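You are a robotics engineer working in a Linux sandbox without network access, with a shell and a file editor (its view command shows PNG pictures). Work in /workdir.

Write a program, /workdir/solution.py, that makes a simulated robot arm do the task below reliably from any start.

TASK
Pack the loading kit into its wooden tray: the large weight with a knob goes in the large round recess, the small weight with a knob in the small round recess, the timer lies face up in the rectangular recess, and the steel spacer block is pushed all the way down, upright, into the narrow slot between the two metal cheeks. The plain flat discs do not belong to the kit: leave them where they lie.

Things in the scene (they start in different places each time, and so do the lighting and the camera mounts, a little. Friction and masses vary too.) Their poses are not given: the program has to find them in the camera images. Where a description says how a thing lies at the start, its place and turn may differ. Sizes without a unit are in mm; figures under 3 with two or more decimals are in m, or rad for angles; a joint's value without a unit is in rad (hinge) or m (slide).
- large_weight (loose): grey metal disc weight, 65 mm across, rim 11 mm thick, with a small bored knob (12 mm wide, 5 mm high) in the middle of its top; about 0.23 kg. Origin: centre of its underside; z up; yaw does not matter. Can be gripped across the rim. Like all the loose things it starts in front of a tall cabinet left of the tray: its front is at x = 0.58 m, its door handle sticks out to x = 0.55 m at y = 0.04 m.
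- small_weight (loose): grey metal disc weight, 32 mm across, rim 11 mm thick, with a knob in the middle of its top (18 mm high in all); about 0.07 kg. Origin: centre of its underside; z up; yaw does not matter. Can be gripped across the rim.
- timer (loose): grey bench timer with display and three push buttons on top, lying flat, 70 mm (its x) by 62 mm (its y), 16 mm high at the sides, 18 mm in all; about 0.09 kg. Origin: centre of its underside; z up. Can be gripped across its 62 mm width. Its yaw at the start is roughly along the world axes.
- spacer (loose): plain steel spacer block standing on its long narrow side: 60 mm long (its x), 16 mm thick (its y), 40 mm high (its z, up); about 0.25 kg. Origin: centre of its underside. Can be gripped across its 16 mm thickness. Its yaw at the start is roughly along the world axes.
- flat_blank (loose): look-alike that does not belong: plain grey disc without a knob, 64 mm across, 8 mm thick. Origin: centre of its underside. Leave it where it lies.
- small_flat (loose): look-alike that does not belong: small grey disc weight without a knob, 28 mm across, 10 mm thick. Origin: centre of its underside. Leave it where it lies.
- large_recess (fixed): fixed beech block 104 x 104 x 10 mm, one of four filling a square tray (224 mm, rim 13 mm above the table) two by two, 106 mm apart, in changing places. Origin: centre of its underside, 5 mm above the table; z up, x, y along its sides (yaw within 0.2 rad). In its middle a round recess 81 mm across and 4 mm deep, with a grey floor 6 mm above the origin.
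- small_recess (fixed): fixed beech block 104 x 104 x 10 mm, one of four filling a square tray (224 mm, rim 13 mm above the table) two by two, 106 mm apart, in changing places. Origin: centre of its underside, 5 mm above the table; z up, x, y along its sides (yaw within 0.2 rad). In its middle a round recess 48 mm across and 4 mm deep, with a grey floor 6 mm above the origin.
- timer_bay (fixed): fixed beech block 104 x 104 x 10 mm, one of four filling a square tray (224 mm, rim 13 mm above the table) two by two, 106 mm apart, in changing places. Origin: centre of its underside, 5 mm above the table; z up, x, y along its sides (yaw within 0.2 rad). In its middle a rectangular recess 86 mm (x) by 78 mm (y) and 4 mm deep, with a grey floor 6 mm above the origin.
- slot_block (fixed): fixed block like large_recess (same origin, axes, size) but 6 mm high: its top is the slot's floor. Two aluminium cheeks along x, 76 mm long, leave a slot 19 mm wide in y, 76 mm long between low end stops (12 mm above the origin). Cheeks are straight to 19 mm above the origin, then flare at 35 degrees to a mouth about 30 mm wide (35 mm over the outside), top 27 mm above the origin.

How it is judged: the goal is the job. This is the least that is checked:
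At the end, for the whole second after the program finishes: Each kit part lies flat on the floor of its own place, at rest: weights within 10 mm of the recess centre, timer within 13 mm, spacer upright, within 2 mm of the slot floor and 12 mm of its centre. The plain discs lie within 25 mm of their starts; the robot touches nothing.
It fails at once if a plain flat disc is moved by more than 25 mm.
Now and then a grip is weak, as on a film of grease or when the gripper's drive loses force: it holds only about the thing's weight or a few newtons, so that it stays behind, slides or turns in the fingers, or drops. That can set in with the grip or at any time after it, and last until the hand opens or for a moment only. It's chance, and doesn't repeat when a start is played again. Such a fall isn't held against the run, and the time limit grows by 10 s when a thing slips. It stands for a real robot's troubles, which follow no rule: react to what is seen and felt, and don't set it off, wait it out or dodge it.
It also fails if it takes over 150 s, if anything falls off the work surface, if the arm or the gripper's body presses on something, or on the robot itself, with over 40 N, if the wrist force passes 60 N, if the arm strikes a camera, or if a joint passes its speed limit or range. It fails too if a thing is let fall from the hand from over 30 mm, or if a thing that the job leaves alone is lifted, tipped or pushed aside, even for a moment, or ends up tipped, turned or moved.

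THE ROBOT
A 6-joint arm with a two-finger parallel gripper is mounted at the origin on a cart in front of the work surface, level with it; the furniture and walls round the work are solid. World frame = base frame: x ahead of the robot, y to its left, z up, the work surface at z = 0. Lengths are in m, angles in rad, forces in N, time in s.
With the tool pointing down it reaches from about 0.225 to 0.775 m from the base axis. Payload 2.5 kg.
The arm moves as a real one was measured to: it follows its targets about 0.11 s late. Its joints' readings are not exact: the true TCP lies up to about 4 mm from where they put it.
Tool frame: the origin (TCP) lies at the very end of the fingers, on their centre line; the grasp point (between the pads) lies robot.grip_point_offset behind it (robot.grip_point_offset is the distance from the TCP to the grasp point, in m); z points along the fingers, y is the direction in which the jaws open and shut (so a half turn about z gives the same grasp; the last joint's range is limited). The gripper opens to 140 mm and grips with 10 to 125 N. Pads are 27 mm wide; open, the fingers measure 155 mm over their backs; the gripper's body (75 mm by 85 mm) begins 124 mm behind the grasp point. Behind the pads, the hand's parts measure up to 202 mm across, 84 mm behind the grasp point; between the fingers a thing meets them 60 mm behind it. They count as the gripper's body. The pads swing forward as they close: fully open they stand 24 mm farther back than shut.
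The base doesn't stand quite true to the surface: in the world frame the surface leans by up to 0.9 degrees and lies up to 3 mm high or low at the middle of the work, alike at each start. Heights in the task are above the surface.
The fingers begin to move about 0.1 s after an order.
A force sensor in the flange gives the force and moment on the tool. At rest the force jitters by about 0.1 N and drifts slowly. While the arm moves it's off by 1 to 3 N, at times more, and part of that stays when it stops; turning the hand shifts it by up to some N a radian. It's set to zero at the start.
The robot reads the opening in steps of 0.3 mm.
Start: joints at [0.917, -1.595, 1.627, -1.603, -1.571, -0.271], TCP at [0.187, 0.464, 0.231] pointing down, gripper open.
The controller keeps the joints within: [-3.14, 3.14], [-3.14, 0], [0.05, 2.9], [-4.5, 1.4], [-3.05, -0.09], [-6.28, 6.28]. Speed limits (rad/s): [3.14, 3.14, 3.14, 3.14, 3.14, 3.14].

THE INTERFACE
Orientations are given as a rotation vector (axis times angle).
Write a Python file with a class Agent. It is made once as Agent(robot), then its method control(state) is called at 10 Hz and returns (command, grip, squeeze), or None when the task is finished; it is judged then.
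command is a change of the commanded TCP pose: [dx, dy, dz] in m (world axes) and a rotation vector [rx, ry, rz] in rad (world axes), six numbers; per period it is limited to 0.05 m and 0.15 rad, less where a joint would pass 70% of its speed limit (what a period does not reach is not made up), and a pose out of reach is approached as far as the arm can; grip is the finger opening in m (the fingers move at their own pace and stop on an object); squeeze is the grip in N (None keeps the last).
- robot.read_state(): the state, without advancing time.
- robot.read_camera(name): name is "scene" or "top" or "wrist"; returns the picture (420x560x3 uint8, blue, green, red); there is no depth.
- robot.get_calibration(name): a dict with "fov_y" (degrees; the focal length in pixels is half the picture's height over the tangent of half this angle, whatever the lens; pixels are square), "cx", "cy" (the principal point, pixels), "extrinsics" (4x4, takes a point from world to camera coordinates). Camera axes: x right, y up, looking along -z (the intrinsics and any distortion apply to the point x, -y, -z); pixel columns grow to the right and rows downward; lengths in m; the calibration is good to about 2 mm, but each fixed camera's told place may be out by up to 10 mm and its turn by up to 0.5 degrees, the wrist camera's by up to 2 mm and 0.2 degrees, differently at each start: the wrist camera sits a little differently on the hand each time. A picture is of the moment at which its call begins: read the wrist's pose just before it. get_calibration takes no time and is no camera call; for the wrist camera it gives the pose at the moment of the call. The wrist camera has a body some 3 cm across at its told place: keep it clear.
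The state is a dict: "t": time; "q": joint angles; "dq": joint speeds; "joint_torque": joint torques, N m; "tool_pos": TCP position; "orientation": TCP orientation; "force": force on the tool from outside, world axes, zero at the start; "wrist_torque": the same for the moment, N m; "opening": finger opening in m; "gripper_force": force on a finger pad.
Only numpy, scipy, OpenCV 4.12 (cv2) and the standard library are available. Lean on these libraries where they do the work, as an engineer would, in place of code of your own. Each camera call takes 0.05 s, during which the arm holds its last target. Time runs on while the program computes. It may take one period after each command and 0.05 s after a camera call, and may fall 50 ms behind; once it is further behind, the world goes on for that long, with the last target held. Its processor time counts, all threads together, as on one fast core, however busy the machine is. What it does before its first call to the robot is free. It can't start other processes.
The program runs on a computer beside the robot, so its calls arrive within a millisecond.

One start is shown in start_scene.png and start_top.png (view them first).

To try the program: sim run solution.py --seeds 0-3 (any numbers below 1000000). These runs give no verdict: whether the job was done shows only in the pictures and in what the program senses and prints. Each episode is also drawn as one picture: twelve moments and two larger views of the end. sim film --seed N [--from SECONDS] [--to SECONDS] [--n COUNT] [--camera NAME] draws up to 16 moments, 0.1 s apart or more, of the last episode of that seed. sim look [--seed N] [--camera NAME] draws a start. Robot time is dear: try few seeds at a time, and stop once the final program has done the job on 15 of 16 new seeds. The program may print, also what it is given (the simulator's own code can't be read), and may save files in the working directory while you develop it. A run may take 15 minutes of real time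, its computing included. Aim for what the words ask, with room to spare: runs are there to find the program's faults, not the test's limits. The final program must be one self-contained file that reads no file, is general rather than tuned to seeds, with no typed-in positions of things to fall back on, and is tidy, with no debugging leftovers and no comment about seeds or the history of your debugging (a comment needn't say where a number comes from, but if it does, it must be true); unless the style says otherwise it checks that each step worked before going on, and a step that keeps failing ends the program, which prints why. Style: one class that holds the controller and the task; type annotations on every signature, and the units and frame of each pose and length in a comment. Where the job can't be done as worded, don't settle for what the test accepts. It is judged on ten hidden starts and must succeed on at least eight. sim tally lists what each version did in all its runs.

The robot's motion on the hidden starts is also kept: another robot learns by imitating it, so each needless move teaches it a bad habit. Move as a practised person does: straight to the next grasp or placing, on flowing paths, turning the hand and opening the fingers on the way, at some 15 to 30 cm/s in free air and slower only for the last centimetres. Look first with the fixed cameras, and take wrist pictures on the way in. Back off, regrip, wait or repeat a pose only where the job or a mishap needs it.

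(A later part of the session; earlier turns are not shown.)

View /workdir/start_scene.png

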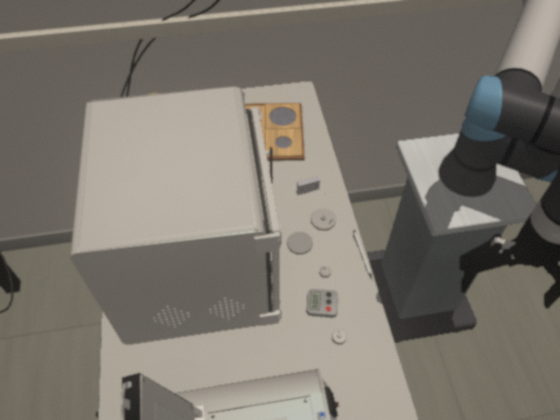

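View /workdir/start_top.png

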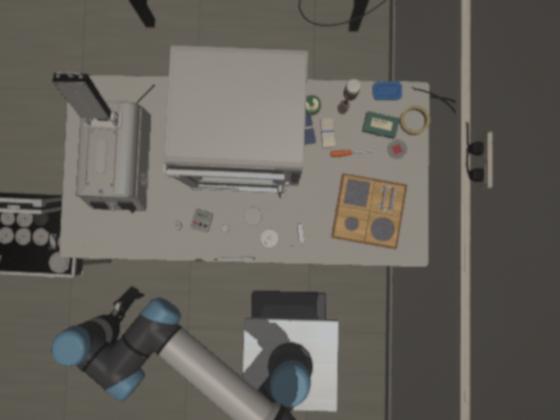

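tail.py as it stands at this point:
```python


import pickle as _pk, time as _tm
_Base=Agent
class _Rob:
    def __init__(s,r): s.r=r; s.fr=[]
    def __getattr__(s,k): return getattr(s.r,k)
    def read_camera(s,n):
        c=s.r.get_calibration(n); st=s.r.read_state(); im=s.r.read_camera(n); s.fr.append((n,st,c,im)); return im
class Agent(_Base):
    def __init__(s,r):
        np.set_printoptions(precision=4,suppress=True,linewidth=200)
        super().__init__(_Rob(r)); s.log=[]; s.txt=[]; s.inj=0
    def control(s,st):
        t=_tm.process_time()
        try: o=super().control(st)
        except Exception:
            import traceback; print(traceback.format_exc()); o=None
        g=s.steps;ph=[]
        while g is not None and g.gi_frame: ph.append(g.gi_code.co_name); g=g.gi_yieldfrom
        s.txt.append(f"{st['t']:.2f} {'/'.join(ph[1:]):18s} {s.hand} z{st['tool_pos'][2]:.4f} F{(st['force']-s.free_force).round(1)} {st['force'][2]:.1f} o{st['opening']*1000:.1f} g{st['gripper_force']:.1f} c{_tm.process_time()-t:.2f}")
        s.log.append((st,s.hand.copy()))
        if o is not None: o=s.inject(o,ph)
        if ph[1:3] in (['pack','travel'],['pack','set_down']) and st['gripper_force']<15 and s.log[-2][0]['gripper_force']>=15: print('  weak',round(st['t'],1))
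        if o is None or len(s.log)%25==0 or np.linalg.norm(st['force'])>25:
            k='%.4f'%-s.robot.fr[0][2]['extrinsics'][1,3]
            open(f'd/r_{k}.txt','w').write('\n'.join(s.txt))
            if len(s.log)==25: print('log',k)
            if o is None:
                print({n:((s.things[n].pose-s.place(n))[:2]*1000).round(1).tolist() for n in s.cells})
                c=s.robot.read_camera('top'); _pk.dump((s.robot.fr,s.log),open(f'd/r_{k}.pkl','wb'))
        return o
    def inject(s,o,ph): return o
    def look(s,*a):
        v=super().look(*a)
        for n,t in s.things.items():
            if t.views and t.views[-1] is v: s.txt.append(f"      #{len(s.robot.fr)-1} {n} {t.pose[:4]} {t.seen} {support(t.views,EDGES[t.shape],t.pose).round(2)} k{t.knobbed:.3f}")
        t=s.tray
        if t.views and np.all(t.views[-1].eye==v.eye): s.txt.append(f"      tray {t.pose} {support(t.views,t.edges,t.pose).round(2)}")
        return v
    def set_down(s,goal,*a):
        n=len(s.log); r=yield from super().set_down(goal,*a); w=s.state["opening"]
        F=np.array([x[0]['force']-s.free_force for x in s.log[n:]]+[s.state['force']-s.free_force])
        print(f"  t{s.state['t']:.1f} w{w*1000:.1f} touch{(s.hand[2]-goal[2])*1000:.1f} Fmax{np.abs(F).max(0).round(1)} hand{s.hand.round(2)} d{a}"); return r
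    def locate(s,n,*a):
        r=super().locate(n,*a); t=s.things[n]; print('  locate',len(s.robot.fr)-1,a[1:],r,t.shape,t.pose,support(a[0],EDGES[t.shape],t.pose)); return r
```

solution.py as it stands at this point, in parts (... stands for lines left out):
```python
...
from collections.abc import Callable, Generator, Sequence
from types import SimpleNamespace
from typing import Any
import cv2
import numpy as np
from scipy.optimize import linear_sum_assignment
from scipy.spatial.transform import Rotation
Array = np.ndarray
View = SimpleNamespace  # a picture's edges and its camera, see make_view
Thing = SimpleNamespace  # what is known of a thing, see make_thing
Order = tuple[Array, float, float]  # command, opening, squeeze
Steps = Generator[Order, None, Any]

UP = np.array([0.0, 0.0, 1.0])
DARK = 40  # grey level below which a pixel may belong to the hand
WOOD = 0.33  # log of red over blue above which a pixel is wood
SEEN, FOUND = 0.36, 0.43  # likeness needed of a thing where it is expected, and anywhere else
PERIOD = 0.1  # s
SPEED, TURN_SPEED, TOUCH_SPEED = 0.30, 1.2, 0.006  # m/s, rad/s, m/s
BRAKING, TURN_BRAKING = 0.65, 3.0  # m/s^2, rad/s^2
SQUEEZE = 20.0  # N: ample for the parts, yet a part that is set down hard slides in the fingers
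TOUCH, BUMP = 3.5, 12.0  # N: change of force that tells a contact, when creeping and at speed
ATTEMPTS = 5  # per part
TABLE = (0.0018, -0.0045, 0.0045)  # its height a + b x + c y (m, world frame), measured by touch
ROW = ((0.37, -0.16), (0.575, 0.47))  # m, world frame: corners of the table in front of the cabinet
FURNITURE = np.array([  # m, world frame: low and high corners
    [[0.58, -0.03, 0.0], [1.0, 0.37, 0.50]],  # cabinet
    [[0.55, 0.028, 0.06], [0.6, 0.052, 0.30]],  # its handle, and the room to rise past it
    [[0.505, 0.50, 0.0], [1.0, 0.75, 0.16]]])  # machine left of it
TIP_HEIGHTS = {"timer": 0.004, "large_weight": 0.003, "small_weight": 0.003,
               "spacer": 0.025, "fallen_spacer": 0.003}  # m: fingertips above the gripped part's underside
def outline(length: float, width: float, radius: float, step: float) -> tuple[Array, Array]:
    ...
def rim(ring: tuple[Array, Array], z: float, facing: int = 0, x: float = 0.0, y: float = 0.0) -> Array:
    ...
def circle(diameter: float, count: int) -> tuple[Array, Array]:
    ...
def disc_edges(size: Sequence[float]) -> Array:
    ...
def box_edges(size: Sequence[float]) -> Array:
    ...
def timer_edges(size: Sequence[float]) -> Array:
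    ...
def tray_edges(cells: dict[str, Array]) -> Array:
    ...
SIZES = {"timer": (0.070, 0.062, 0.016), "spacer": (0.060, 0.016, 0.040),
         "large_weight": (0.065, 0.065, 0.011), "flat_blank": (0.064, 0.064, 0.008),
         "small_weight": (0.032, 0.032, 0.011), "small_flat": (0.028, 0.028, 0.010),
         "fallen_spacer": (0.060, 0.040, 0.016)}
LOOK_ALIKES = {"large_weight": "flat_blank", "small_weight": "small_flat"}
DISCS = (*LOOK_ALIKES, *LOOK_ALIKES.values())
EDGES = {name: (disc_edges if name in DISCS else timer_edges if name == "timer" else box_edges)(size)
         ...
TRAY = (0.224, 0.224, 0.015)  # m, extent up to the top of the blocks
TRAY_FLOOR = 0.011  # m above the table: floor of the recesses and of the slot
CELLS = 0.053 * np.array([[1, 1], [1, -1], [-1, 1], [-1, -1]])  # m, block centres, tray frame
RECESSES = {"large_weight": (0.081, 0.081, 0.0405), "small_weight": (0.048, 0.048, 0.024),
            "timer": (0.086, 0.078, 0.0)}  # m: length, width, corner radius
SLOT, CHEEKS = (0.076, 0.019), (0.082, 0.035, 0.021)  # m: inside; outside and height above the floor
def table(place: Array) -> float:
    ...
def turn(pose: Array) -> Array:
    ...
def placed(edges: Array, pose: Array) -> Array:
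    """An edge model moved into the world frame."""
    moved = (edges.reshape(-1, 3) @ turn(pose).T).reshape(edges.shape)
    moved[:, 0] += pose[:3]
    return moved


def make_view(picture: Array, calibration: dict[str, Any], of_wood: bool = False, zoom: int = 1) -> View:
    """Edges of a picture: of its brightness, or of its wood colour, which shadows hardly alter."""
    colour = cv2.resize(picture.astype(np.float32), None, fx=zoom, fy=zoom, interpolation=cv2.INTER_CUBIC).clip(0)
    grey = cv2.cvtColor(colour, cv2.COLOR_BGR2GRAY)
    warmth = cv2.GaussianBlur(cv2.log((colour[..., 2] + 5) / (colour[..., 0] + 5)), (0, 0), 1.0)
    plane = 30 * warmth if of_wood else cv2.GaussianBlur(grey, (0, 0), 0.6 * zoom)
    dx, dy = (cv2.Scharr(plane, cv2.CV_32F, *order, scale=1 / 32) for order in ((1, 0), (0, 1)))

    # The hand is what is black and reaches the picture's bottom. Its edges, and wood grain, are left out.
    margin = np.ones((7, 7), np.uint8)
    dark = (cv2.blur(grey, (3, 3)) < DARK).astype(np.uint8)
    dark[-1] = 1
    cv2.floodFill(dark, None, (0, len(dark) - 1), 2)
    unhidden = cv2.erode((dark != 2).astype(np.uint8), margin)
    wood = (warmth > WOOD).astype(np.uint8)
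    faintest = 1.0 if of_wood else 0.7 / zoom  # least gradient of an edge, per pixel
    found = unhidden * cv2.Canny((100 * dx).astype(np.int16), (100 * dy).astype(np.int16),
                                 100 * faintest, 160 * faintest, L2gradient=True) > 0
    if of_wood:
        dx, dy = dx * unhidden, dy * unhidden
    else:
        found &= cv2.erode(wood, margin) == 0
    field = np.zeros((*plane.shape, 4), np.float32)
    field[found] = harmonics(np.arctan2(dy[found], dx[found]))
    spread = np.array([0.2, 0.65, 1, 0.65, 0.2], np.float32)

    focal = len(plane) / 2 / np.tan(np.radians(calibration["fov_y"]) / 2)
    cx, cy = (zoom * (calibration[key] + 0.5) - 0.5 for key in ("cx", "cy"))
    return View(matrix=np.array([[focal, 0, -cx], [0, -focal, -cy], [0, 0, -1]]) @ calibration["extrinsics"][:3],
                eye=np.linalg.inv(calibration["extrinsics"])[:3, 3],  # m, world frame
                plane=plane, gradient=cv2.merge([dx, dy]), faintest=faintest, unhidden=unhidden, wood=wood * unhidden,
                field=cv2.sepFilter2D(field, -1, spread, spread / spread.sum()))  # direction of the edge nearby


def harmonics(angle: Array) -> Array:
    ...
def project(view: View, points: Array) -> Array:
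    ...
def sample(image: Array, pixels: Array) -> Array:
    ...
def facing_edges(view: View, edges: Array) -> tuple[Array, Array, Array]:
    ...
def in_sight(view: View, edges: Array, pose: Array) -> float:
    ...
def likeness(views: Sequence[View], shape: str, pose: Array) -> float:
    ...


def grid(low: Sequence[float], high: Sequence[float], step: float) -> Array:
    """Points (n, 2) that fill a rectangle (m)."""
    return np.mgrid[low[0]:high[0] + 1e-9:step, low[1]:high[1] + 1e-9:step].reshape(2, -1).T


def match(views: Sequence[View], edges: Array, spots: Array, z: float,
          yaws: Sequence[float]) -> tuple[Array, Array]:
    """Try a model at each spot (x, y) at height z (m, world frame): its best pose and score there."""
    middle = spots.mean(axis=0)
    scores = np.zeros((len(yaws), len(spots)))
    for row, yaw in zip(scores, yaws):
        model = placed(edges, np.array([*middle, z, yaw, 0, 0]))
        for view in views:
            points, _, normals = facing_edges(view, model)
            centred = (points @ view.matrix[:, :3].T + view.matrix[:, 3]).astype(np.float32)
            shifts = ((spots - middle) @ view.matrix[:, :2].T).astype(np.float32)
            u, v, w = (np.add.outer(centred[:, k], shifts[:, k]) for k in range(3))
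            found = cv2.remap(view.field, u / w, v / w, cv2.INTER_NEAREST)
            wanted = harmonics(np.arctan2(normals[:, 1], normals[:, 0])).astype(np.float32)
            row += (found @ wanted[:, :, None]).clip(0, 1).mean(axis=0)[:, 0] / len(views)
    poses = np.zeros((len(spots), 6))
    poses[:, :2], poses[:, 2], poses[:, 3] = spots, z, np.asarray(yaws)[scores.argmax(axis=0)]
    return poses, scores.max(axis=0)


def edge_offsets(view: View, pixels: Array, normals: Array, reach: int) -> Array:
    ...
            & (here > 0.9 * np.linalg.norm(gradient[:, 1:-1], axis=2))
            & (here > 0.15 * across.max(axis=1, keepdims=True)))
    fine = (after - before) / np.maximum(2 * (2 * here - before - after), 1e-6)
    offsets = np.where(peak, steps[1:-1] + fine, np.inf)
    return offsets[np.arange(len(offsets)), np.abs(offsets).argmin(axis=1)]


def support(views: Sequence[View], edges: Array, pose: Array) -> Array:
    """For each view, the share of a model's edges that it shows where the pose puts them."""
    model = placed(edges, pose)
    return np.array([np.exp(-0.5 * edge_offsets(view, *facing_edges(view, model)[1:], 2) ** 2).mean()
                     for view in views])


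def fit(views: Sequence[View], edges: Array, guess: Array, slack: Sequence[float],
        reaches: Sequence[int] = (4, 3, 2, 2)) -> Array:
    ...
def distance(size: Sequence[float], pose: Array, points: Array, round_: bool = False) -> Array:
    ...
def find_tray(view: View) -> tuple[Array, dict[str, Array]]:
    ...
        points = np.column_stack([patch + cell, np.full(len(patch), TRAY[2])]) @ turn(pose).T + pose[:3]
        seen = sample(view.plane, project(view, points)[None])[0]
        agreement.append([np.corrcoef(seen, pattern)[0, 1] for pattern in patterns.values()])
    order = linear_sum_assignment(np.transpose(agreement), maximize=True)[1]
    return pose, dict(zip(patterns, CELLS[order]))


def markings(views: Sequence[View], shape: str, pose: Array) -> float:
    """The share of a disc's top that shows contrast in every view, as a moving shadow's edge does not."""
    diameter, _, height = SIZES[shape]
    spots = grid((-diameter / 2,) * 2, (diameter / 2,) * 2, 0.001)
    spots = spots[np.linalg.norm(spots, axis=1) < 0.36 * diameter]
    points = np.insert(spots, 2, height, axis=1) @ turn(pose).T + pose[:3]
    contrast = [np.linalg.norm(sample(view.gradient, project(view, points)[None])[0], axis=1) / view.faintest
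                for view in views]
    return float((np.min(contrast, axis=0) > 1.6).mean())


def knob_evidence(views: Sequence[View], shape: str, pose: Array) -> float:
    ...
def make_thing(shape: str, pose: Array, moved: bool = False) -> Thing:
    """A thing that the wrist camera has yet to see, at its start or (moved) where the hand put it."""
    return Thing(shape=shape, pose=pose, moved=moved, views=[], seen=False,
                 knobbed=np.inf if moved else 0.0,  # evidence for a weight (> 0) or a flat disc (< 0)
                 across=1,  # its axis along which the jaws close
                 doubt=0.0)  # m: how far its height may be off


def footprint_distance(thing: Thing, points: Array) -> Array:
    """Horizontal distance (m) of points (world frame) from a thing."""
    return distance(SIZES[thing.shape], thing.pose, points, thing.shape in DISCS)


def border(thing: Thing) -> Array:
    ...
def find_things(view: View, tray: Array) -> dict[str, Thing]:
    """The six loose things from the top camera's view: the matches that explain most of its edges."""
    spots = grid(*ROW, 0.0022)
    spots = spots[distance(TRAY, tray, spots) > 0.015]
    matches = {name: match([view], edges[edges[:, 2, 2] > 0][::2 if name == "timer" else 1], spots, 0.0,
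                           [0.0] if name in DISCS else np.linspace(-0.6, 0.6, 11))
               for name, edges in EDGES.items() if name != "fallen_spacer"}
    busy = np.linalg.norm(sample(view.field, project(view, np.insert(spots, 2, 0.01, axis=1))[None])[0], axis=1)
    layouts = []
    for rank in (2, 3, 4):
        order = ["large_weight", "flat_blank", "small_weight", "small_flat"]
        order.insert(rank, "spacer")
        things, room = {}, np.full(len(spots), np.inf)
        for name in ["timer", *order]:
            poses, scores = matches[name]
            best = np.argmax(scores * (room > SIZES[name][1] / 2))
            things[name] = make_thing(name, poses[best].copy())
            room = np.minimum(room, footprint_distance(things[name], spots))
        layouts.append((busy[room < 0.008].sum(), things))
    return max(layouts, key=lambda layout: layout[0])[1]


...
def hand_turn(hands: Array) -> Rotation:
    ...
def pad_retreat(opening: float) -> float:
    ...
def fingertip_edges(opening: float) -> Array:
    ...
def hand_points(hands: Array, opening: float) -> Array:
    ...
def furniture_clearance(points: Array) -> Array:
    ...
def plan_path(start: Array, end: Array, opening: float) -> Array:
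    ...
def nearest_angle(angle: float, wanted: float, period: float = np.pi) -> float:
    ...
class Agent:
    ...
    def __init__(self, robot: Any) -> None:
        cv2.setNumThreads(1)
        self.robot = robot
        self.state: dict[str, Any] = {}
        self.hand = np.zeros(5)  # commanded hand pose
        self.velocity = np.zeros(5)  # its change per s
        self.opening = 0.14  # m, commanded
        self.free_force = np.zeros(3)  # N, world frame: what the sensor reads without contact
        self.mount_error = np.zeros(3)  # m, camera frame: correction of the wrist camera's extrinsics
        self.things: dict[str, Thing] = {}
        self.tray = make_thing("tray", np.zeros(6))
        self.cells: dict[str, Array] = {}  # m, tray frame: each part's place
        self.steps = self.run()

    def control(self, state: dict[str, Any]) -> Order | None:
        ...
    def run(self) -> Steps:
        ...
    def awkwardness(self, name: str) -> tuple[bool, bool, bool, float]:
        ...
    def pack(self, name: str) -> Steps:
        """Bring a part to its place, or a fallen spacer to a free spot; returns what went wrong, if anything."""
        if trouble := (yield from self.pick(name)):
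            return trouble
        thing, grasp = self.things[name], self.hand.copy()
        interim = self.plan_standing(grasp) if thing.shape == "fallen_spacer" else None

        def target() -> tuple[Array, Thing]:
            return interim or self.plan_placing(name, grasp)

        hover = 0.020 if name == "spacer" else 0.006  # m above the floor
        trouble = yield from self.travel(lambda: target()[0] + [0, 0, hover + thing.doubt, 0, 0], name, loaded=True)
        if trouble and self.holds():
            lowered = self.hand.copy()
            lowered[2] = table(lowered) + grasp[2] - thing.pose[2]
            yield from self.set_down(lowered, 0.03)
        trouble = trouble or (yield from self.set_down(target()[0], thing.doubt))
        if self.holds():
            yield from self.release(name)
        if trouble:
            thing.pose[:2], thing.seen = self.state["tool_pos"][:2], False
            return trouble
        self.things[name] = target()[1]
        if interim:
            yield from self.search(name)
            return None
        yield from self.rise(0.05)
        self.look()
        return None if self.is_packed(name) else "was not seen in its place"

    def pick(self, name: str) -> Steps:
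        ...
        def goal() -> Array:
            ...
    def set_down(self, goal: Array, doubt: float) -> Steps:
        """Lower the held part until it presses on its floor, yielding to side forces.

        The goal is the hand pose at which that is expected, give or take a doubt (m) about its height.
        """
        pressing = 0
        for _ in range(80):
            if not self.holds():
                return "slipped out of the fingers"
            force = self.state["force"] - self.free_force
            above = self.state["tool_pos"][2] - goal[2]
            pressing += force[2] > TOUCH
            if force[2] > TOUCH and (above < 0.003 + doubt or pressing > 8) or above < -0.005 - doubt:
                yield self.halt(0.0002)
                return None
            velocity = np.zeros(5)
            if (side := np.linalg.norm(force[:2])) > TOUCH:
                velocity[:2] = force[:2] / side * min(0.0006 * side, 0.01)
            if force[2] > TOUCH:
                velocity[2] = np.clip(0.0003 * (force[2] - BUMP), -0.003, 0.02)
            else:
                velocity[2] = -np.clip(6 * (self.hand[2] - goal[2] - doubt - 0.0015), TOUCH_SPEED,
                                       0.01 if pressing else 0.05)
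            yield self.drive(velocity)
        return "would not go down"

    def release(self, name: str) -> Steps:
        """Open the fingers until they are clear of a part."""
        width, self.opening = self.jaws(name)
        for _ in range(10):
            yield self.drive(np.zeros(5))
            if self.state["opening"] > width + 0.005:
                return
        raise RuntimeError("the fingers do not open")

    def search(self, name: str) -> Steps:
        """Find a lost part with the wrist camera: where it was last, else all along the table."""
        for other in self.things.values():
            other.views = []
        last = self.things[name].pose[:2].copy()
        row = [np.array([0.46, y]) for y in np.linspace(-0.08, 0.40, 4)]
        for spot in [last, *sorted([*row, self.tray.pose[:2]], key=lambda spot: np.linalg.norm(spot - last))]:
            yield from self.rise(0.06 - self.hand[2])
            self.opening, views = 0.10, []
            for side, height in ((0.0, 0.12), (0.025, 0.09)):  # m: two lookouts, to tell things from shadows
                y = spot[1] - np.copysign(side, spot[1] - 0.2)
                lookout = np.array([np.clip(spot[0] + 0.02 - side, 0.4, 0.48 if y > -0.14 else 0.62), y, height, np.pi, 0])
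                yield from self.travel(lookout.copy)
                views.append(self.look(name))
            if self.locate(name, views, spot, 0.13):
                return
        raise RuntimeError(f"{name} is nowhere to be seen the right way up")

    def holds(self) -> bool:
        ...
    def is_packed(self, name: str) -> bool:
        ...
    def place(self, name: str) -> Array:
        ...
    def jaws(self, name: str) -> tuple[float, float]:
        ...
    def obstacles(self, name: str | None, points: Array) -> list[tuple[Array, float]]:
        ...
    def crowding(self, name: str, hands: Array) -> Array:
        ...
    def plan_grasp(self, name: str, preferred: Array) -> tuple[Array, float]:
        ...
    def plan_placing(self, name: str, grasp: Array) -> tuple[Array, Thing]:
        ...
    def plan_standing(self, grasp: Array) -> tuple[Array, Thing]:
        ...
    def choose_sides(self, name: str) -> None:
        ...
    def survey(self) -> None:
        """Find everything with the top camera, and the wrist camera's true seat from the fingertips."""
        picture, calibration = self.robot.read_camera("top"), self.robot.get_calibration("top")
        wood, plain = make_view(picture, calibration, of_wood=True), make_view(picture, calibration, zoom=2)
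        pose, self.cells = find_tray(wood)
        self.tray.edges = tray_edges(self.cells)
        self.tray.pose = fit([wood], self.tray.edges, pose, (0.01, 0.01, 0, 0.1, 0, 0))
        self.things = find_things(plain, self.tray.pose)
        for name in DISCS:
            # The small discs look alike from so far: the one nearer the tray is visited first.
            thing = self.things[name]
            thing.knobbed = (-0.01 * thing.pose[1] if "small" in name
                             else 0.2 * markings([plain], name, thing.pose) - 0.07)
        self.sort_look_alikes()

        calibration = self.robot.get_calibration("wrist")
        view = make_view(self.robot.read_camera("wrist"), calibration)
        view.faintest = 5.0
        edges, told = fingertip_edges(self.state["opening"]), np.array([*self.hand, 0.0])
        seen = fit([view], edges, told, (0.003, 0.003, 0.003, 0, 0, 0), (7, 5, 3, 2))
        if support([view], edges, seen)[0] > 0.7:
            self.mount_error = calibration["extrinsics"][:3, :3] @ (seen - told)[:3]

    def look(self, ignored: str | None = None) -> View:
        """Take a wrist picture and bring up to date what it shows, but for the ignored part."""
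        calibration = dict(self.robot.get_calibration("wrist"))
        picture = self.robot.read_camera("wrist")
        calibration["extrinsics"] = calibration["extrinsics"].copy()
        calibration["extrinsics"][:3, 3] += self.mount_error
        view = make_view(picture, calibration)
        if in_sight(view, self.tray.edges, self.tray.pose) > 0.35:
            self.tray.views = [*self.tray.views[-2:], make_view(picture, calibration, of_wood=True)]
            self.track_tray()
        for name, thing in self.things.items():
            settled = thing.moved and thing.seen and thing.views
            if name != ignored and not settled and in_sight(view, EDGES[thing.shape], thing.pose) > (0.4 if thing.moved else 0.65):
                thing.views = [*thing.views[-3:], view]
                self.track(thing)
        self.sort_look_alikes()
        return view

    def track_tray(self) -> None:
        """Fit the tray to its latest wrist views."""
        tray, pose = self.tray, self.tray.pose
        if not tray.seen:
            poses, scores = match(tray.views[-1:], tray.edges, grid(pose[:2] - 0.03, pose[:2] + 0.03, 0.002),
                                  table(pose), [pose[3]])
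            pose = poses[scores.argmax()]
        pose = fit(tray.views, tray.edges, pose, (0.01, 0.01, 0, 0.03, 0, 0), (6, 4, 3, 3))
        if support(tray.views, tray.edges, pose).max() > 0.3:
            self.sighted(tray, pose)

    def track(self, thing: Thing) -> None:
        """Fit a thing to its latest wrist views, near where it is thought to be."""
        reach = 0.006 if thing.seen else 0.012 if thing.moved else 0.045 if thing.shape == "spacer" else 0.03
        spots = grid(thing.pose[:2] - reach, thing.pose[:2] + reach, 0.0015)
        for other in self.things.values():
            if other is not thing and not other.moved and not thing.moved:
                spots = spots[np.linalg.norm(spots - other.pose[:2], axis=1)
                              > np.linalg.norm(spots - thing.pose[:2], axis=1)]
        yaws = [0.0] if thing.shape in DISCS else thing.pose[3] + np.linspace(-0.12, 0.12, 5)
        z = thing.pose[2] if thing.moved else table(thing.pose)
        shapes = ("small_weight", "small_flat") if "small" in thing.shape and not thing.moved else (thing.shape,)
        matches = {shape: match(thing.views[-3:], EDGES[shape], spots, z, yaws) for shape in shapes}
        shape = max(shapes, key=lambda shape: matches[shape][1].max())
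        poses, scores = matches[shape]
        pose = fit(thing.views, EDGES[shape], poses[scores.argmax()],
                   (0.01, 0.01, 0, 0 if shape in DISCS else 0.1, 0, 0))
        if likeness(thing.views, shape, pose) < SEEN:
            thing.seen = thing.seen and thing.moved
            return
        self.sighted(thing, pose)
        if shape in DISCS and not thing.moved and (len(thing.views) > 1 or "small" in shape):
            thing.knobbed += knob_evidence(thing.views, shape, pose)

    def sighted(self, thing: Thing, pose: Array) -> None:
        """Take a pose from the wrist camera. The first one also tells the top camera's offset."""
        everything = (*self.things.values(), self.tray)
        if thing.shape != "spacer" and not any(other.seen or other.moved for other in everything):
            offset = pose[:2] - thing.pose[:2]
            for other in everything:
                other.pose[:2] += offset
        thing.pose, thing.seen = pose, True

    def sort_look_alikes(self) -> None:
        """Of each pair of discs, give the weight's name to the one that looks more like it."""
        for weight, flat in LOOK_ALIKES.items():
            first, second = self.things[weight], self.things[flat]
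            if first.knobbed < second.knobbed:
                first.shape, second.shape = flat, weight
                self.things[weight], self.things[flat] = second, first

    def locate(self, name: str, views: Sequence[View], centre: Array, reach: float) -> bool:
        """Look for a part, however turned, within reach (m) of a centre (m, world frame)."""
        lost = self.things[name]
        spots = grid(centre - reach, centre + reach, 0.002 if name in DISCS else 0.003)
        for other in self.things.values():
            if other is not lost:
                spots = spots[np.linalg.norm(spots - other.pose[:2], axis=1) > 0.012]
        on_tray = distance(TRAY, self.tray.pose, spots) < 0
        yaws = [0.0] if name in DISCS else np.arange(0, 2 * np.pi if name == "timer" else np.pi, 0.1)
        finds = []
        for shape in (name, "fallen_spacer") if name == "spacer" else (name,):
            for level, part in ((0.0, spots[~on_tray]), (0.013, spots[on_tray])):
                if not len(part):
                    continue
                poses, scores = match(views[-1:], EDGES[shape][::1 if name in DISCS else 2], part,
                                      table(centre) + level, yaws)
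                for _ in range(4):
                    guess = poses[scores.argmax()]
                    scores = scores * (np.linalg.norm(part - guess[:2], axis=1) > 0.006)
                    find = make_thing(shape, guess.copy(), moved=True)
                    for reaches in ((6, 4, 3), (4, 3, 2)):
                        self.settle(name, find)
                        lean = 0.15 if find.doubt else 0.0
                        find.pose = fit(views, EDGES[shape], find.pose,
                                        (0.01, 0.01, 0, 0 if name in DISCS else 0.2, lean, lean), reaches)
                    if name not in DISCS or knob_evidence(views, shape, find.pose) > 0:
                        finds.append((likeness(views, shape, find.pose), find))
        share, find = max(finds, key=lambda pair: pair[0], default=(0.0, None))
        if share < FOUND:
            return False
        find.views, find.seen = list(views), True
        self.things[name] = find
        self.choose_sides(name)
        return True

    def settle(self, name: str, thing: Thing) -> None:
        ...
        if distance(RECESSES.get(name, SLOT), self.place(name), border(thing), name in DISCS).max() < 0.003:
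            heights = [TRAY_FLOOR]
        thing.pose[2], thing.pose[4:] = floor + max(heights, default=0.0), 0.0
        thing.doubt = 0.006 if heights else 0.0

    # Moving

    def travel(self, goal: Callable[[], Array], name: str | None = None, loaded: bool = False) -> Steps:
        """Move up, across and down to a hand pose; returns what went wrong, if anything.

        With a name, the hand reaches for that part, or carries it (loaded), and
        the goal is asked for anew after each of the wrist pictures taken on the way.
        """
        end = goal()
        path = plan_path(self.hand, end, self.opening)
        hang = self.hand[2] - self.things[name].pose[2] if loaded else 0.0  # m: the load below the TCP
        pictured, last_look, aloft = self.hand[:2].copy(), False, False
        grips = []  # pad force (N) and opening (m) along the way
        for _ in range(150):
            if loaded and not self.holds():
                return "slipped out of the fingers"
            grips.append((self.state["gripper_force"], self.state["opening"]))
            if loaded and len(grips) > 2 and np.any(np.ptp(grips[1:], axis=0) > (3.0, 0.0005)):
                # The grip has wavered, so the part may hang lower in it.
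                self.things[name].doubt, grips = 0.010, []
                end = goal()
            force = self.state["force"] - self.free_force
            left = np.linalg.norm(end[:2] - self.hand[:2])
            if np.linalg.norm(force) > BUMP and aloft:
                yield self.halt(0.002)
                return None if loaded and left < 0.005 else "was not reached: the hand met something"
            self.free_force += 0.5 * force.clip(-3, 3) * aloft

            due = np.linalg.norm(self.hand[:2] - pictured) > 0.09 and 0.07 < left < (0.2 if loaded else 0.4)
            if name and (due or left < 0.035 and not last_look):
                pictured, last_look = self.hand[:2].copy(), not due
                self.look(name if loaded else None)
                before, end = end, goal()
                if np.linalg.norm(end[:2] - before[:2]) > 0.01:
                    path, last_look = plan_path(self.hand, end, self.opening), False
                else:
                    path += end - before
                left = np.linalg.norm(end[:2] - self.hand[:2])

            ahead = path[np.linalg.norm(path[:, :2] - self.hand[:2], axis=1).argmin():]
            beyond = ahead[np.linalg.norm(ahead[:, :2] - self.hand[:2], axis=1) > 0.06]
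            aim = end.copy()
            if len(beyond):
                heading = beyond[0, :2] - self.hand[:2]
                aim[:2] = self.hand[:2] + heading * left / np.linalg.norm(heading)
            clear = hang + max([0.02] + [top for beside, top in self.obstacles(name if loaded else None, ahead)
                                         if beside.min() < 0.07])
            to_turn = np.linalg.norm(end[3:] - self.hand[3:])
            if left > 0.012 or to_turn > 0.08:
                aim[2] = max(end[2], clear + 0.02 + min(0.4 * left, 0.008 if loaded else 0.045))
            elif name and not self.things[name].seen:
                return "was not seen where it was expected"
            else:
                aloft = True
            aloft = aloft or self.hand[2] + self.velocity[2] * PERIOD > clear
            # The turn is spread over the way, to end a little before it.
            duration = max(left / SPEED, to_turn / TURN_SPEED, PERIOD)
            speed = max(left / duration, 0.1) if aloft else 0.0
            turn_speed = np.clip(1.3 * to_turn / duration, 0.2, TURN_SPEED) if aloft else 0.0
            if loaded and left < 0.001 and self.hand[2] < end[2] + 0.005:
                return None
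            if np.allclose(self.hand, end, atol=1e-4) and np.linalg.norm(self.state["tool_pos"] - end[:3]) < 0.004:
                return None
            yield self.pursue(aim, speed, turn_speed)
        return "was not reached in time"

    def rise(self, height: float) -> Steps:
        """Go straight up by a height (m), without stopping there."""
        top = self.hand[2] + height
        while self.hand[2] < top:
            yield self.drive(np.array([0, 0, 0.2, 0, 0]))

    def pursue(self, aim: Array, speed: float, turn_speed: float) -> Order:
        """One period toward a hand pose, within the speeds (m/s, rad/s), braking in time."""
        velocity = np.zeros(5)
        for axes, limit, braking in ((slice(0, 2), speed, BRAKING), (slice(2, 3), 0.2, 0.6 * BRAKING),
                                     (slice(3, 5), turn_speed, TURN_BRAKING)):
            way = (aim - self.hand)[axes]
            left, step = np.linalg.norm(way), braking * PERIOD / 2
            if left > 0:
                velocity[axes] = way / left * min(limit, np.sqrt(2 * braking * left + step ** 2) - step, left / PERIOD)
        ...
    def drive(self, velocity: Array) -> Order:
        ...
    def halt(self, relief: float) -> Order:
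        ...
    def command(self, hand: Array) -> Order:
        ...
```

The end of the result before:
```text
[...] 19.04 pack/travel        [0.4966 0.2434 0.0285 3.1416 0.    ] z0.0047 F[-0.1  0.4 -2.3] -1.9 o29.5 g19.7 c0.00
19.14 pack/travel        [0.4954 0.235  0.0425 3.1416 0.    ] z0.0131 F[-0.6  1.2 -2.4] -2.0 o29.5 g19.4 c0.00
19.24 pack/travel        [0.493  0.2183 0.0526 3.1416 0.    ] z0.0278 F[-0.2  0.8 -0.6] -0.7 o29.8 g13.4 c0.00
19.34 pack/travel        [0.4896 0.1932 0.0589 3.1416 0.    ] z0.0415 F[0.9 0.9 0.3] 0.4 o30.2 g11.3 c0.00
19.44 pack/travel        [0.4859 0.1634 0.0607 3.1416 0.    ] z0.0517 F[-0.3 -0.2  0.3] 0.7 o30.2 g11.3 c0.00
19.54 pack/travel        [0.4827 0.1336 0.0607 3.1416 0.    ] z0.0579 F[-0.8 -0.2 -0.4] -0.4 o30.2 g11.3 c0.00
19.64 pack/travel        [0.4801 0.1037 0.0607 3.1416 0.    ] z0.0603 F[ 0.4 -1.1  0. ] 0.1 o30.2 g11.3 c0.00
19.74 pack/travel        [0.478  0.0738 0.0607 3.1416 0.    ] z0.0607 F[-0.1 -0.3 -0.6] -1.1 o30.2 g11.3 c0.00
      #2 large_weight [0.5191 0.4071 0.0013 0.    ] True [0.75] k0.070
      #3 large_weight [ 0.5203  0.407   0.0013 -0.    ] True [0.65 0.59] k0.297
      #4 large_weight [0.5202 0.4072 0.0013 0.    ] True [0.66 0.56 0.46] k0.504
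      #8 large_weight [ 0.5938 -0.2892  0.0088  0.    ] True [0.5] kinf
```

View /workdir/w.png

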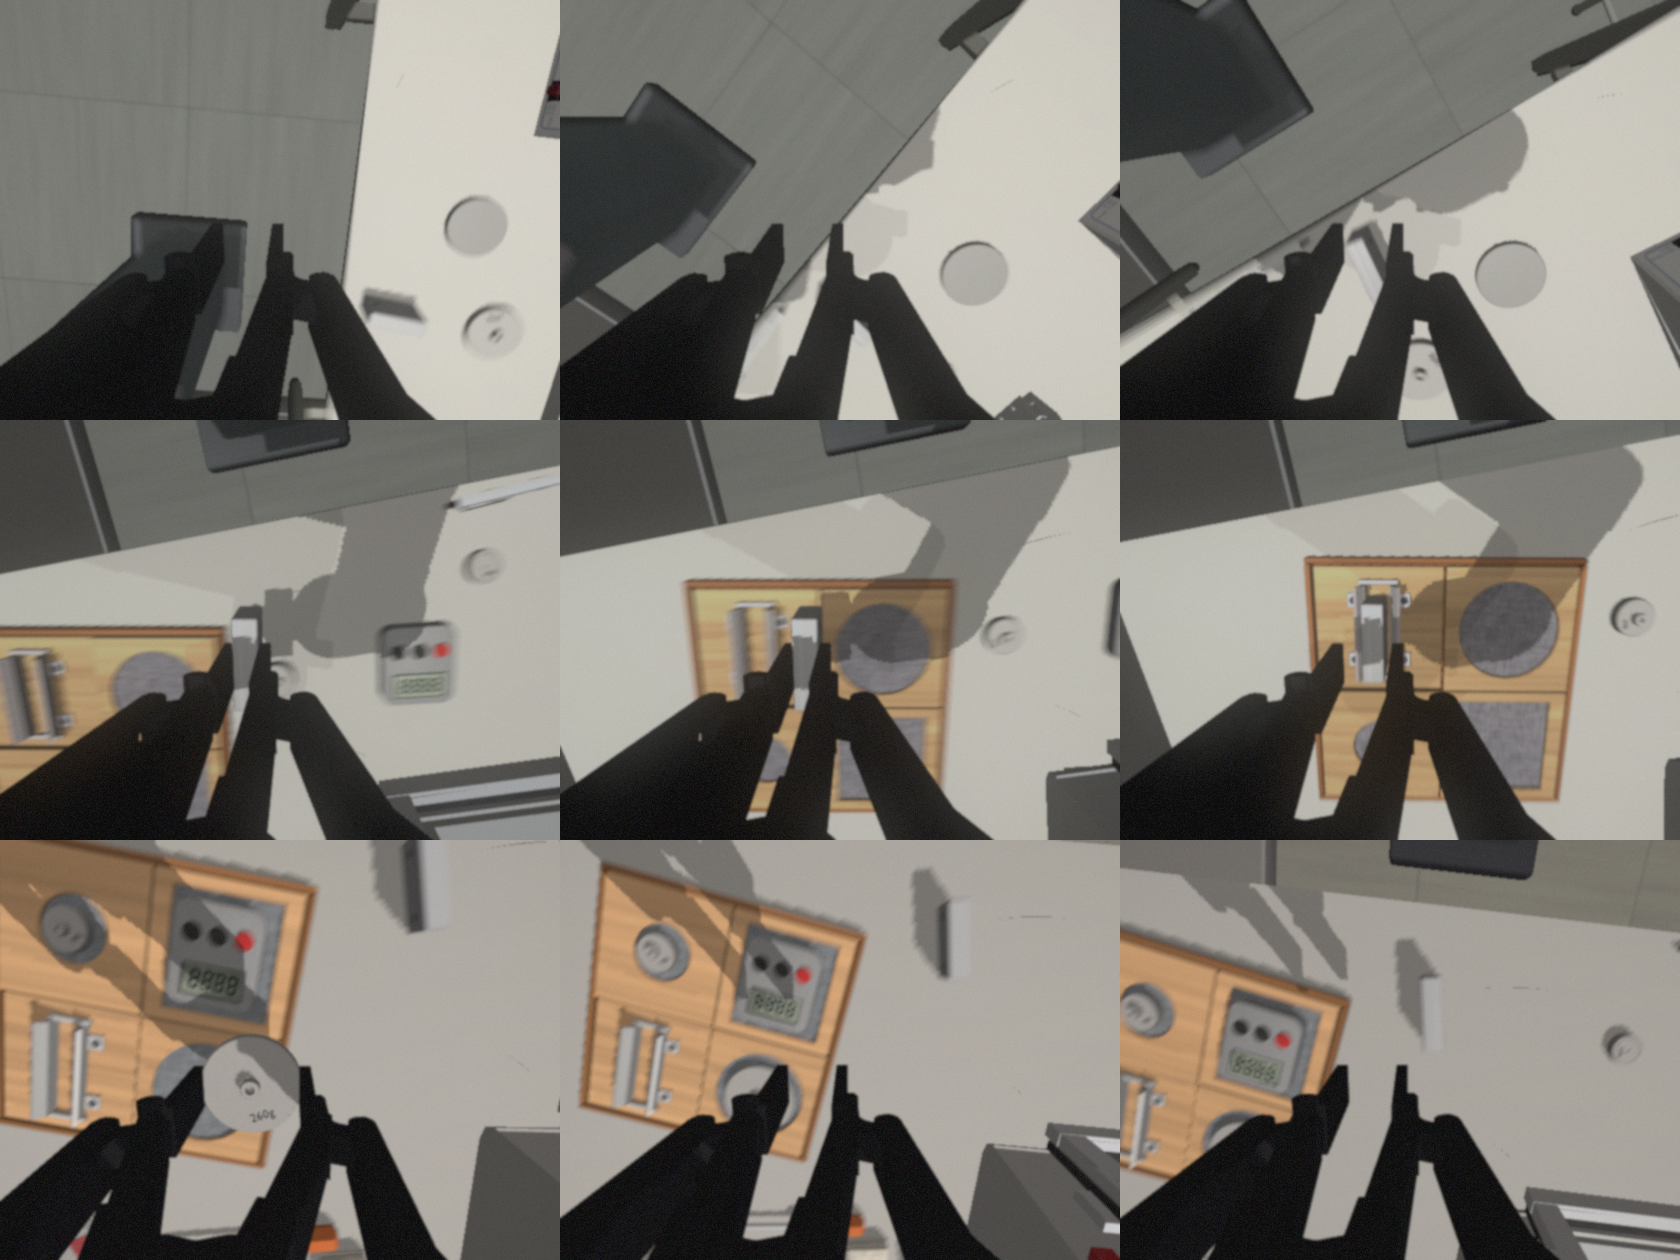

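```bash
cd /workdir; cat ed.py - > e8.py <<'E'
between("    focal = len(plane)","                eye=",'''    return View(matrix=camera_matrix(calibration, len(picture), zoom),
''')
rep('''def make_view(''','''def camera_matrix(calibration: dict[str, Any], rows: int, zoom: int = 1) -> Array:
    """The 3 x 4 projection from the world frame (m) to pixels of a picture enlarged by a zoom."""
    focal = zoom * rows / 2 / np.tan(np.radians(calibration["fov_y"]) / 2)
    cx, cy = (zoom * (calibration[key] + 0.5) - 0.5 for key in ("cx", "cy"))
    return np.array([[focal, 0, -cx], [0, -focal, -cy], [0, 0, -1]]) @ calibration["extrinsics"][:3]


def make_view(''')
between("def markings(","def footprint_distance",'''def markings(shape: str, sightings: Sequence[tuple[View, Array]]) -> float:
    """The share of a disc's top with contrast in each sighting (view, pose), unlike a passing shadow's."""
    diameter, _, height = SIZES[shape]
    spots = grid((-diameter / 2,) * 2, (diameter / 2,) * 2, 0.001)
    top = np.insert(spots[np.linalg.norm(spots, axis=1) < 0.36 * diameter], 2, height, axis=1)
    contrast = [np.linalg.norm(sample(view.gradient, project(view, top @ turn(pose).T + pose[:3])[None]), axis=2)
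                / view.faintest for view, pose in sightings]
    return float((np.min(contrast, axis=0) > 1.6).mean())


def knob_evidence(shape: str, sightings: Sequence[tuple[View, Array]]) -> float:
    """Evidence that a disc is a weight the right way up (> 0), and not a flat disc (< 0)."""
    marked = markings(shape, sightings) - 0.025
    if "small" not in shape or marked < 0:
        return marked
    view, pose = sightings[-1]
    spots = grid(pose[:2] - 0.004, pose[:2] + 0.004, 0.0007)
    weight, flat = (match(view, EDGES[name], spots, pose[2], [0.0])[1].max() for name in ("small_weight", "small_flat"))
    return weight - flat


def make_thing(shape: str, pose: Array, moved: bool = False) -> Thing:
    """A thing that the wrist camera has yet to see, at its start or (moved) where the hand put it."""
    return Thing(shape=shape, pose=pose, moved=moved,
                 seen=0.0,  # worth of the wrist picture that gave the pose; 0 if there is none
                 sightings=[],  # its latest wrist views, each with the pose that it showed
                 knobbed=np.inf if moved else 0.0,  # evidence for a weight (> 0) or a flat disc (< 0)
                 across=1,  # its axis along which the jaws close
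                 doubt=0.0)  # m: how far its height may be off


''')
rep("def match(views: Sequence[View], edges: Array, spots: Array, z: float,\n          yaws","def match(view: View, edges: Array, spots: Array, z: float, yaws")
between("    scores = np.zeros((len(yaws)","    poses = np.zeros((len(spots), 6))",'''    shifts = ((spots - middle) @ view.matrix[:, :2].T).astype(np.float32)
    scores = np.zeros((len(yaws), len(spots)))
    for row, yaw in zip(scores, yaws):
        points, _, normals = facing_edges(view, placed(edges, np.array([*middle, z, yaw, 0, 0])))
        centred = (points @ view.matrix[:, :3].T + view.matrix[:, 3]).astype(np.float32)
        u, v, w = (np.add.outer(centred[:, k], shifts[:, k]) for k in range(3))
        found = cv2.remap(view.field, u / w, v / w, cv2.INTER_NEAREST)
        wanted = harmonics(np.arctan2(normals[:, 1], normals[:, 0])).astype(np.float32)
        row[:] = (found @ wanted[:, :, None]).clip(0, 1).mean(axis=0)[:, 0]
''')
rep("match([view], edges[","match(view, edges[");rep("match(views[-1:], EDGES","match(views[-1], EDGES")
between("    def look(","    def sort_look",'''    def look(self, ignored: str | None = None) -> View:
        """Take a wrist picture and bring up to date what it shows, but for the ignored part."""
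        calibration = self.wrist_calibration()
        picture = self.robot.read_camera("wrist")
        later = View(matrix=camera_matrix(self.wrist_calibration(), len(picture)))
        view = make_view(picture, calibration)
        for name, thing in (*self.things.items(), ("tray", self.tray)):
            # A picture is worth more the more it shows, the nearer it is and the less it is smeared.
            visible = in_sight(view, self.tray_edges if thing is self.tray else EDGES[thing.shape], thing.pose)
            smear = np.linalg.norm(project(later, thing.pose[:3]) - project(view, thing.pose[:3]))  # pixels
            worth = visible / (1 + smear / 4) / (1 + np.linalg.norm(thing.pose[:2] - self.hand[:2]) / 0.15)
            if thing is self.tray:
                if visible > 0.25:
                    self.track_tray(make_view(picture, calibration, of_wood=True), worth)
            elif name != ignored and visible > 0.45 and not (thing.moved and thing.seen):
                self.track(thing, view, worth)
        self.sort_look_alikes()
        return view

    def wrist_calibration(self) -> dict[str, Any]:
        """The wrist camera's calibration at this moment, corrected for its true seat."""
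        calibration = self.robot.get_calibration("wrist")
        extrinsics = calibration["extrinsics"].copy()
        extrinsics[:3, 3] += self.mount_error
        return {**calibration, "extrinsics": extrinsics}

    def track_tray(self, view: View, worth: float) -> None:
        """Fit the tray to a wood view of some worth."""
        pose, reach = self.tray.pose, 0.01 if self.tray.seen > 0.1 else 0.03
        poses, scores = match(view, self.tray_edges, grid(pose[:2] - reach, pose[:2] + reach, 0.0015),
                              table(pose), [pose[3]])
        pose = fit([view], self.tray_edges, poses[scores.argmax()], (0.01, 0.01, 0.002, 0.03, 0, 0), (5, 4, 3, 3))
        if (shown := support(view, self.tray_edges, pose)) > 0.2:
            pose[2] = table(pose)
            self.sighted(self.tray, pose, worth * shown / in_sight(view, self.tray_edges, pose))

    def track(self, thing: Thing, view: View, worth: float) -> None:
        """Fit a thing to a wrist view of some worth, near where it is thought to be."""
        reach = 0.012 if thing.moved else 0.045 if thing.shape == "spacer" else 0.03
        spots = grid(thing.pose[:2] - reach, thing.pose[:2] + reach, 0.0015)
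        for other in self.things.values():
            if other is not thing and not other.moved and not thing.moved:
                spots = spots[np.linalg.norm(spots - other.pose[:2], axis=1)
                              >= np.linalg.norm(spots - thing.pose[:2], axis=1)]
        yaws = [0.0] if thing.shape in DISCS else thing.pose[3] + np.linspace(-0.14, 0.14, 5)
        z = thing.pose[2] if thing.moved else table(thing.pose)
        shapes = ("small_weight", "small_flat") if "small" in thing.shape and not thing.moved else (thing.shape,)
        matches = {shape: match(view, EDGES[shape], spots, z, yaws) for shape in shapes}
        shape = max(shapes, key=lambda shape: matches[shape][1].max())
        poses, scores = matches[shape]
        pose = fit([view], EDGES[shape], poses[scores.argmax()], (0.01, 0.01, 0, 0 if shape in DISCS else 0.1, 0, 0))
        if (clearness := likeness([view], shape, pose)) < SEEN:
            return
        self.sighted(thing, pose, worth * clearness ** 2)
        thing.sightings = [*thing.sightings[-2:], (view, pose)]
        if shape in DISCS and (len(thing.sightings) > 1 or "small" in shape):
            thing.knobbed += worth * knob_evidence(shape, thing.sightings)

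    def sighted(self, thing: Thing, pose: Array, worth: float) -> None:
        """Take a pose from the wrist camera, unless a far better one is at hand.

        The first such pose also tells by how much the top camera is off.
        """
        everything = (*self.things.values(), self.tray)
        if thing.shape != "spacer" and not any(other.seen or other.moved for other in everything):
            offset = pose[:2] - thing.pose[:2]
            for other in everything:
                other.pose[:2] += offset
        if worth > 0.7 * thing.seen:
            thing.pose, thing.seen = pose, worth

''')
rep("self.tray.edges","self.tray_edges",0)
rep('''        self.cells: dict''','''        self.tray_edges = np.zeros((0, 4, 3))
        self.cells: dict''')
between("def support(","def fit(",'''def support(view: View, edges: Array, pose: Array) -> float:
    """The share of a model's edges that a view shows where the pose puts them."""
    _, pixels, normals = facing_edges(view, placed(edges, pose))
    return float(np.exp(-0.5 * edge_offsets(view, pixels, normals, 2) ** 2).mean())


''')
rep("support([view], edges, seen)[0]","support(view, edges, seen)")
rep('''            other.views = []
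''','''            other.seen = min(other.seen, STALE)
''')
rep("not (thing.moved and thing.seen):","not (thing.moved and thing.seen > STALE):")
rep("PERIOD = 0.1","STALE = 1e-3  # worth of a sighting from before a mishap\nPERIOD = 0.1")
rep("find.views, find.seen = list(views), True","find.seen = share")
rep('self.state["tool_pos"][:2], False','self.state["tool_pos"][:2], 0.0')
rep("knob_evidence(views, shape, find.pose)","knob_evidence(shape, [(view, find.pose) for view in views])")
rep("above < -0.005 - doubt","above < -0.0015 - doubt / 2")
rep("0.01 if pressing else 0.05","0.01 if pressing else 0.03")
rep("TOUCH, BUMP = 3.5","TOUCH, BUMP = 3.0")
between("    def release(","    def search(",'''    def release(self, name: str) -> Steps:
        """Open the fingers until they are clear of a part, easing them up if a recess's wall stops them."""
        width, self.opening = self.jaws(name)
        for waited in range(15):
            yield self.drive(np.array([0, 0, 0.015 if waited > 2 else 0, 0, 0]))
            if self.state["opening"] > width + 0.005:
                return
        raise RuntimeError("the fingers do not open")

''')
between("    def travel(","    def rise(",'''    def travel(self, goal: Callable[[], Array], name: str | None = None, loaded: bool = False) -> Steps:
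        """Move up, across and down to a hand pose; returns what went wrong, if anything.

        With a name, the hand reaches for that part, or carries it (loaded), and the goal is asked
        for anew after each wrist picture. Pictures taken at speed may be smeared, so the deciding
        one is taken as the hand comes down.
        """
        end = goal()
        path = plan_path(self.hand, end, self.opening)
        hang = self.hand[2] - self.things[name].pose[2] if loaded else 0.0  # m: the load below the TCP
        decided = not name or loaded and name != "spacer" and any(map(self.is_packed, self.cells))
        pictured, aloft = self.hand[:2], False
        grips = []  # pad force (N) and opening (m) along the way
        for _ in range(150):
            left = np.linalg.norm(end[:2] - self.hand[:2])
            if loaded and not self.holds():
                return "slipped out of the fingers"
            grips.append((self.state["gripper_force"], self.state["opening"]))
            if loaded and len(grips) > 2 and np.any(np.ptp(grips[1:], axis=0) > (3.0, 0.0005)):
                self.things[name].doubt, grips = 0.008, []  # the grip wavered: the part may hang lower in it
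                end = goal()
            force = self.state["force"] - self.free_force
            if aloft and np.linalg.norm(force) > BUMP:
                yield self.halt(0.002)
                return None if loaded and left < 0.005 else "was not reached: the hand met something"
            self.free_force += 0.5 * force.clip(-3, 3) * aloft

            over = np.linalg.norm(self.state["tool_pos"][:2] - end[:2]) < 0.004 and abs(self.velocity[3]) < 0.25
            curious = (np.linalg.norm(self.hand[:2] - pictured) > 0.09 and 0.03 < left < 0.35
                       and not all(thing.seen for thing in (*self.things.values(), self.tray)))
            if name and (curious or over and not decided):
                pictured, decided = self.hand[:2], decided or over
                self.look(name if loaded else None)
                before, end = end, goal()
                if np.linalg.norm(end[:2] - before[:2]) > 0.008:
                    path, decided, aloft = plan_path(self.hand, end, self.opening), False, aloft and not over
                else:
                    path += end - before
                if decided and not (self.tray if loaded else self.things[name]).seen and not loaded:
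                    return "was not seen where it was expected"

            ahead = path[np.linalg.norm(path[:, :2] - self.hand[:2], axis=1).argmin():]
            clear = hang + max([0.02] + [top for beside, top in self.obstacles(name if loaded else None, ahead)
                                         if beside.min() < 0.07])  # m, world frame: least height for the TCP
            aloft = aloft or self.hand[2] + self.velocity[2] * PERIOD > clear or left < 0.012 and len(grips) > 2
            if decided and loaded and np.allclose(self.hand, end, atol=(5e-4, 5e-4, 0.005, 0.002, 0.002)):
                return None
            if decided and np.allclose(self.hand, end, atol=1e-4) and np.allclose(self.state["tool_pos"], end[:3],
                                                                                  atol=0.004):
                return None
            yield self.follow(ahead, end + [0, 0, 0 if decided else 0.004 if loaded else 0.012, 0, 0],
                              clear, 0.008 if loaded else 0.045, aloft)
        return "was not reached in time"

    def follow(self, ahead: Array, end: Array, clear: float, arch: float, aloft: bool) -> Order:
        """One period along a path to its end pose, passing above a height (m, world frame).

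        The way arches by so much (m) more; until the hand is aloft it only rises.
        """
        left, to_turn = np.linalg.norm(end[:2] - self.hand[:2]), np.linalg.norm(end[3:] - self.hand[3:])
        aim = end.copy()
        beyond = ahead[np.linalg.norm(ahead[:, :2] - self.hand[:2], axis=1) > 0.06]
        if len(beyond):
            heading = beyond[0, :2] - self.hand[:2]
            aim[:2] = self.hand[:2] + heading * left / np.linalg.norm(heading)
        if left > 0.012 or to_turn > 0.12:
            aim[2] = max(end[2], clear + 0.02 + min(0.4 * left, arch))
        # The turn is spread over the way, to end a little before it.
        duration = max(left / SPEED, to_turn / TURN_SPEED, PERIOD)
        return self.pursue(aim, aloft * max(left / duration, 0.1),
                           aloft * np.clip(1.3 * to_turn / duration, 0.2, TURN_SPEED))

''')
rep("if decided and not (self.tray if loaded else self.things[name]).seen and not loaded:","if decided and not self.things[name].seen:")
save()
E
python3 - <<'E'
s=open('/workdir/tail.py').read()
i=s.index("    def look(s");j=s.index("    def set_down")
s=s[:i]+'''    def sighted(s,t,p,w):
        s.txt.append(f"      #{len(s.robot.fr)-1} {t.shape} {p[:4]} w{w:.3f}/{t.seen:.3f} d{((p-t.pose)[[0,1,3]]*1000).round(1)} k{t.knobbed:.3f}"); super().sighted(t,p,w)
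'''+s[j:]
s=s.replace("support(a[0],EDGES[t.shape],t.pose)","round(likeness(a[0],t.shape,t.pose),2)")
open('/workdir/tail.py','w').write(s)
E
python3 e8.py; sim run dev.py --seeds 11,13,15 || sim run dev.py --seeds 15; cat d/r_0.4896.txt | awk '/^ /||$1<8' | cut -c1-125
```

```text
seed 11: ran (1.82 s, 0.42 s of it while the program computed)
  peaks (forces smoothed over 0.04 s; joint_speed as a share of its limit): {'wrist_N': 0.02, 'joint_speed': 0.0}
  printed:
    Traceback (most recent call last):
      File "/workdir/dev.py", line 1015, in control
        try: o=super().control(st)
               ~~~~~~~~~~~~~~~^^^^
      File "/workdir/dev.py", line 481, in control
        return next(self.steps, None)
      File "/workdir/dev.py", line 492, in run
        self.survey()
        ~~~~~~~~~~~^^
      File "/workdir/dev.py", line 756, in survey
        else 0.2 * markings([plain], name, thing.pose) - 0.07)
                   ~~~~~~~~^^^^^^^^^^^^^^^^^^^^^^^^^^^
    TypeError: markings() takes 2 positional arguments but 3 were given
    
    {'large_weight': [-101.6, 646.5], 'small_weight': [-50.3, 664.8], 'timer': [-32.7, 411.0], 'spacer': [-130.2, 262.2]}
seed 13: ran (1.87 s, 0.47 s of it while the program computed)
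  peaks (forces smoothed over 0.04 s; joint_speed as a share of its limit): {'wrist_N': 0.02, 'joint_speed': 0.0}
  printed:
    Traceback (most recent call last):
      File "/workdir/dev.py", line 1015, in control
        try: o=super().control(st)
               ~~~~~~~~~~~~~~~^^^^
      File "/workdir/dev.py", line 481, in control
        return next(self.steps, None)
      File "/workdir/dev.py", line 492, in run
        self.survey()
        ~~~~~~~~~~~^^
      File "/workdir/dev.py", line 756, in survey
        else 0.2 * markings([plain], name, thing.pose) - 0.07)
                   ~~~~~~~~^^^^^^^^^^^^^^^^^^^^^^^^^^^
    TypeError: markings() takes 2 positional arguments but 3 were given
    
    {'large_weight': [33.3, 397.0], 'small_weight': [-37.0, 766.1], 'timer': [-120.1, 396.6], 'spacer': [66.8, 434.5]}
seed 15: ran (1.8 s, 0.4 s of it while the program computed)
  peaks (forces smoothed over 0.04 s; joint_speed as a share of its limit): {'wrist_N': 0.02, 'joint_speed': 0.0}
  printed:
    Traceback (most recent call last):
      File "/workdir/dev.py", line 1015, in control
        try: o=super().control(st)
               ~~~~~~~~~~~~~~~^^^^
      File "/workdir/dev.py", line 481, in control
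        return next(self.steps, None)
      File "/workdir/dev.py", line 492, in run
        self.survey()
        ~~~~~~~~~~~^^
      File "/workdir/dev.py", line 756, in survey
        else 0.2 * markings([plain], name, thing.pose) - 0.07)
                   ~~~~~~~~^^^^^^^^^^^^^^^^^^^^^^^^^^^
    TypeError: markings() takes 2 positional arguments but 3 were given
    
    {'large_weight': [4.1, 541.1], 'small_weight': [-144.9, 413.7], 'timer': [-91.4, 245.6], 'spacer': [-51.6, 546.4]}
3 run
0.00                    [0.1868 0.4638 0.2312 1.188  0.    ] z0.2312 F[0. 0. 0.] 0.0 o140.0 g0.0 c0.43
```

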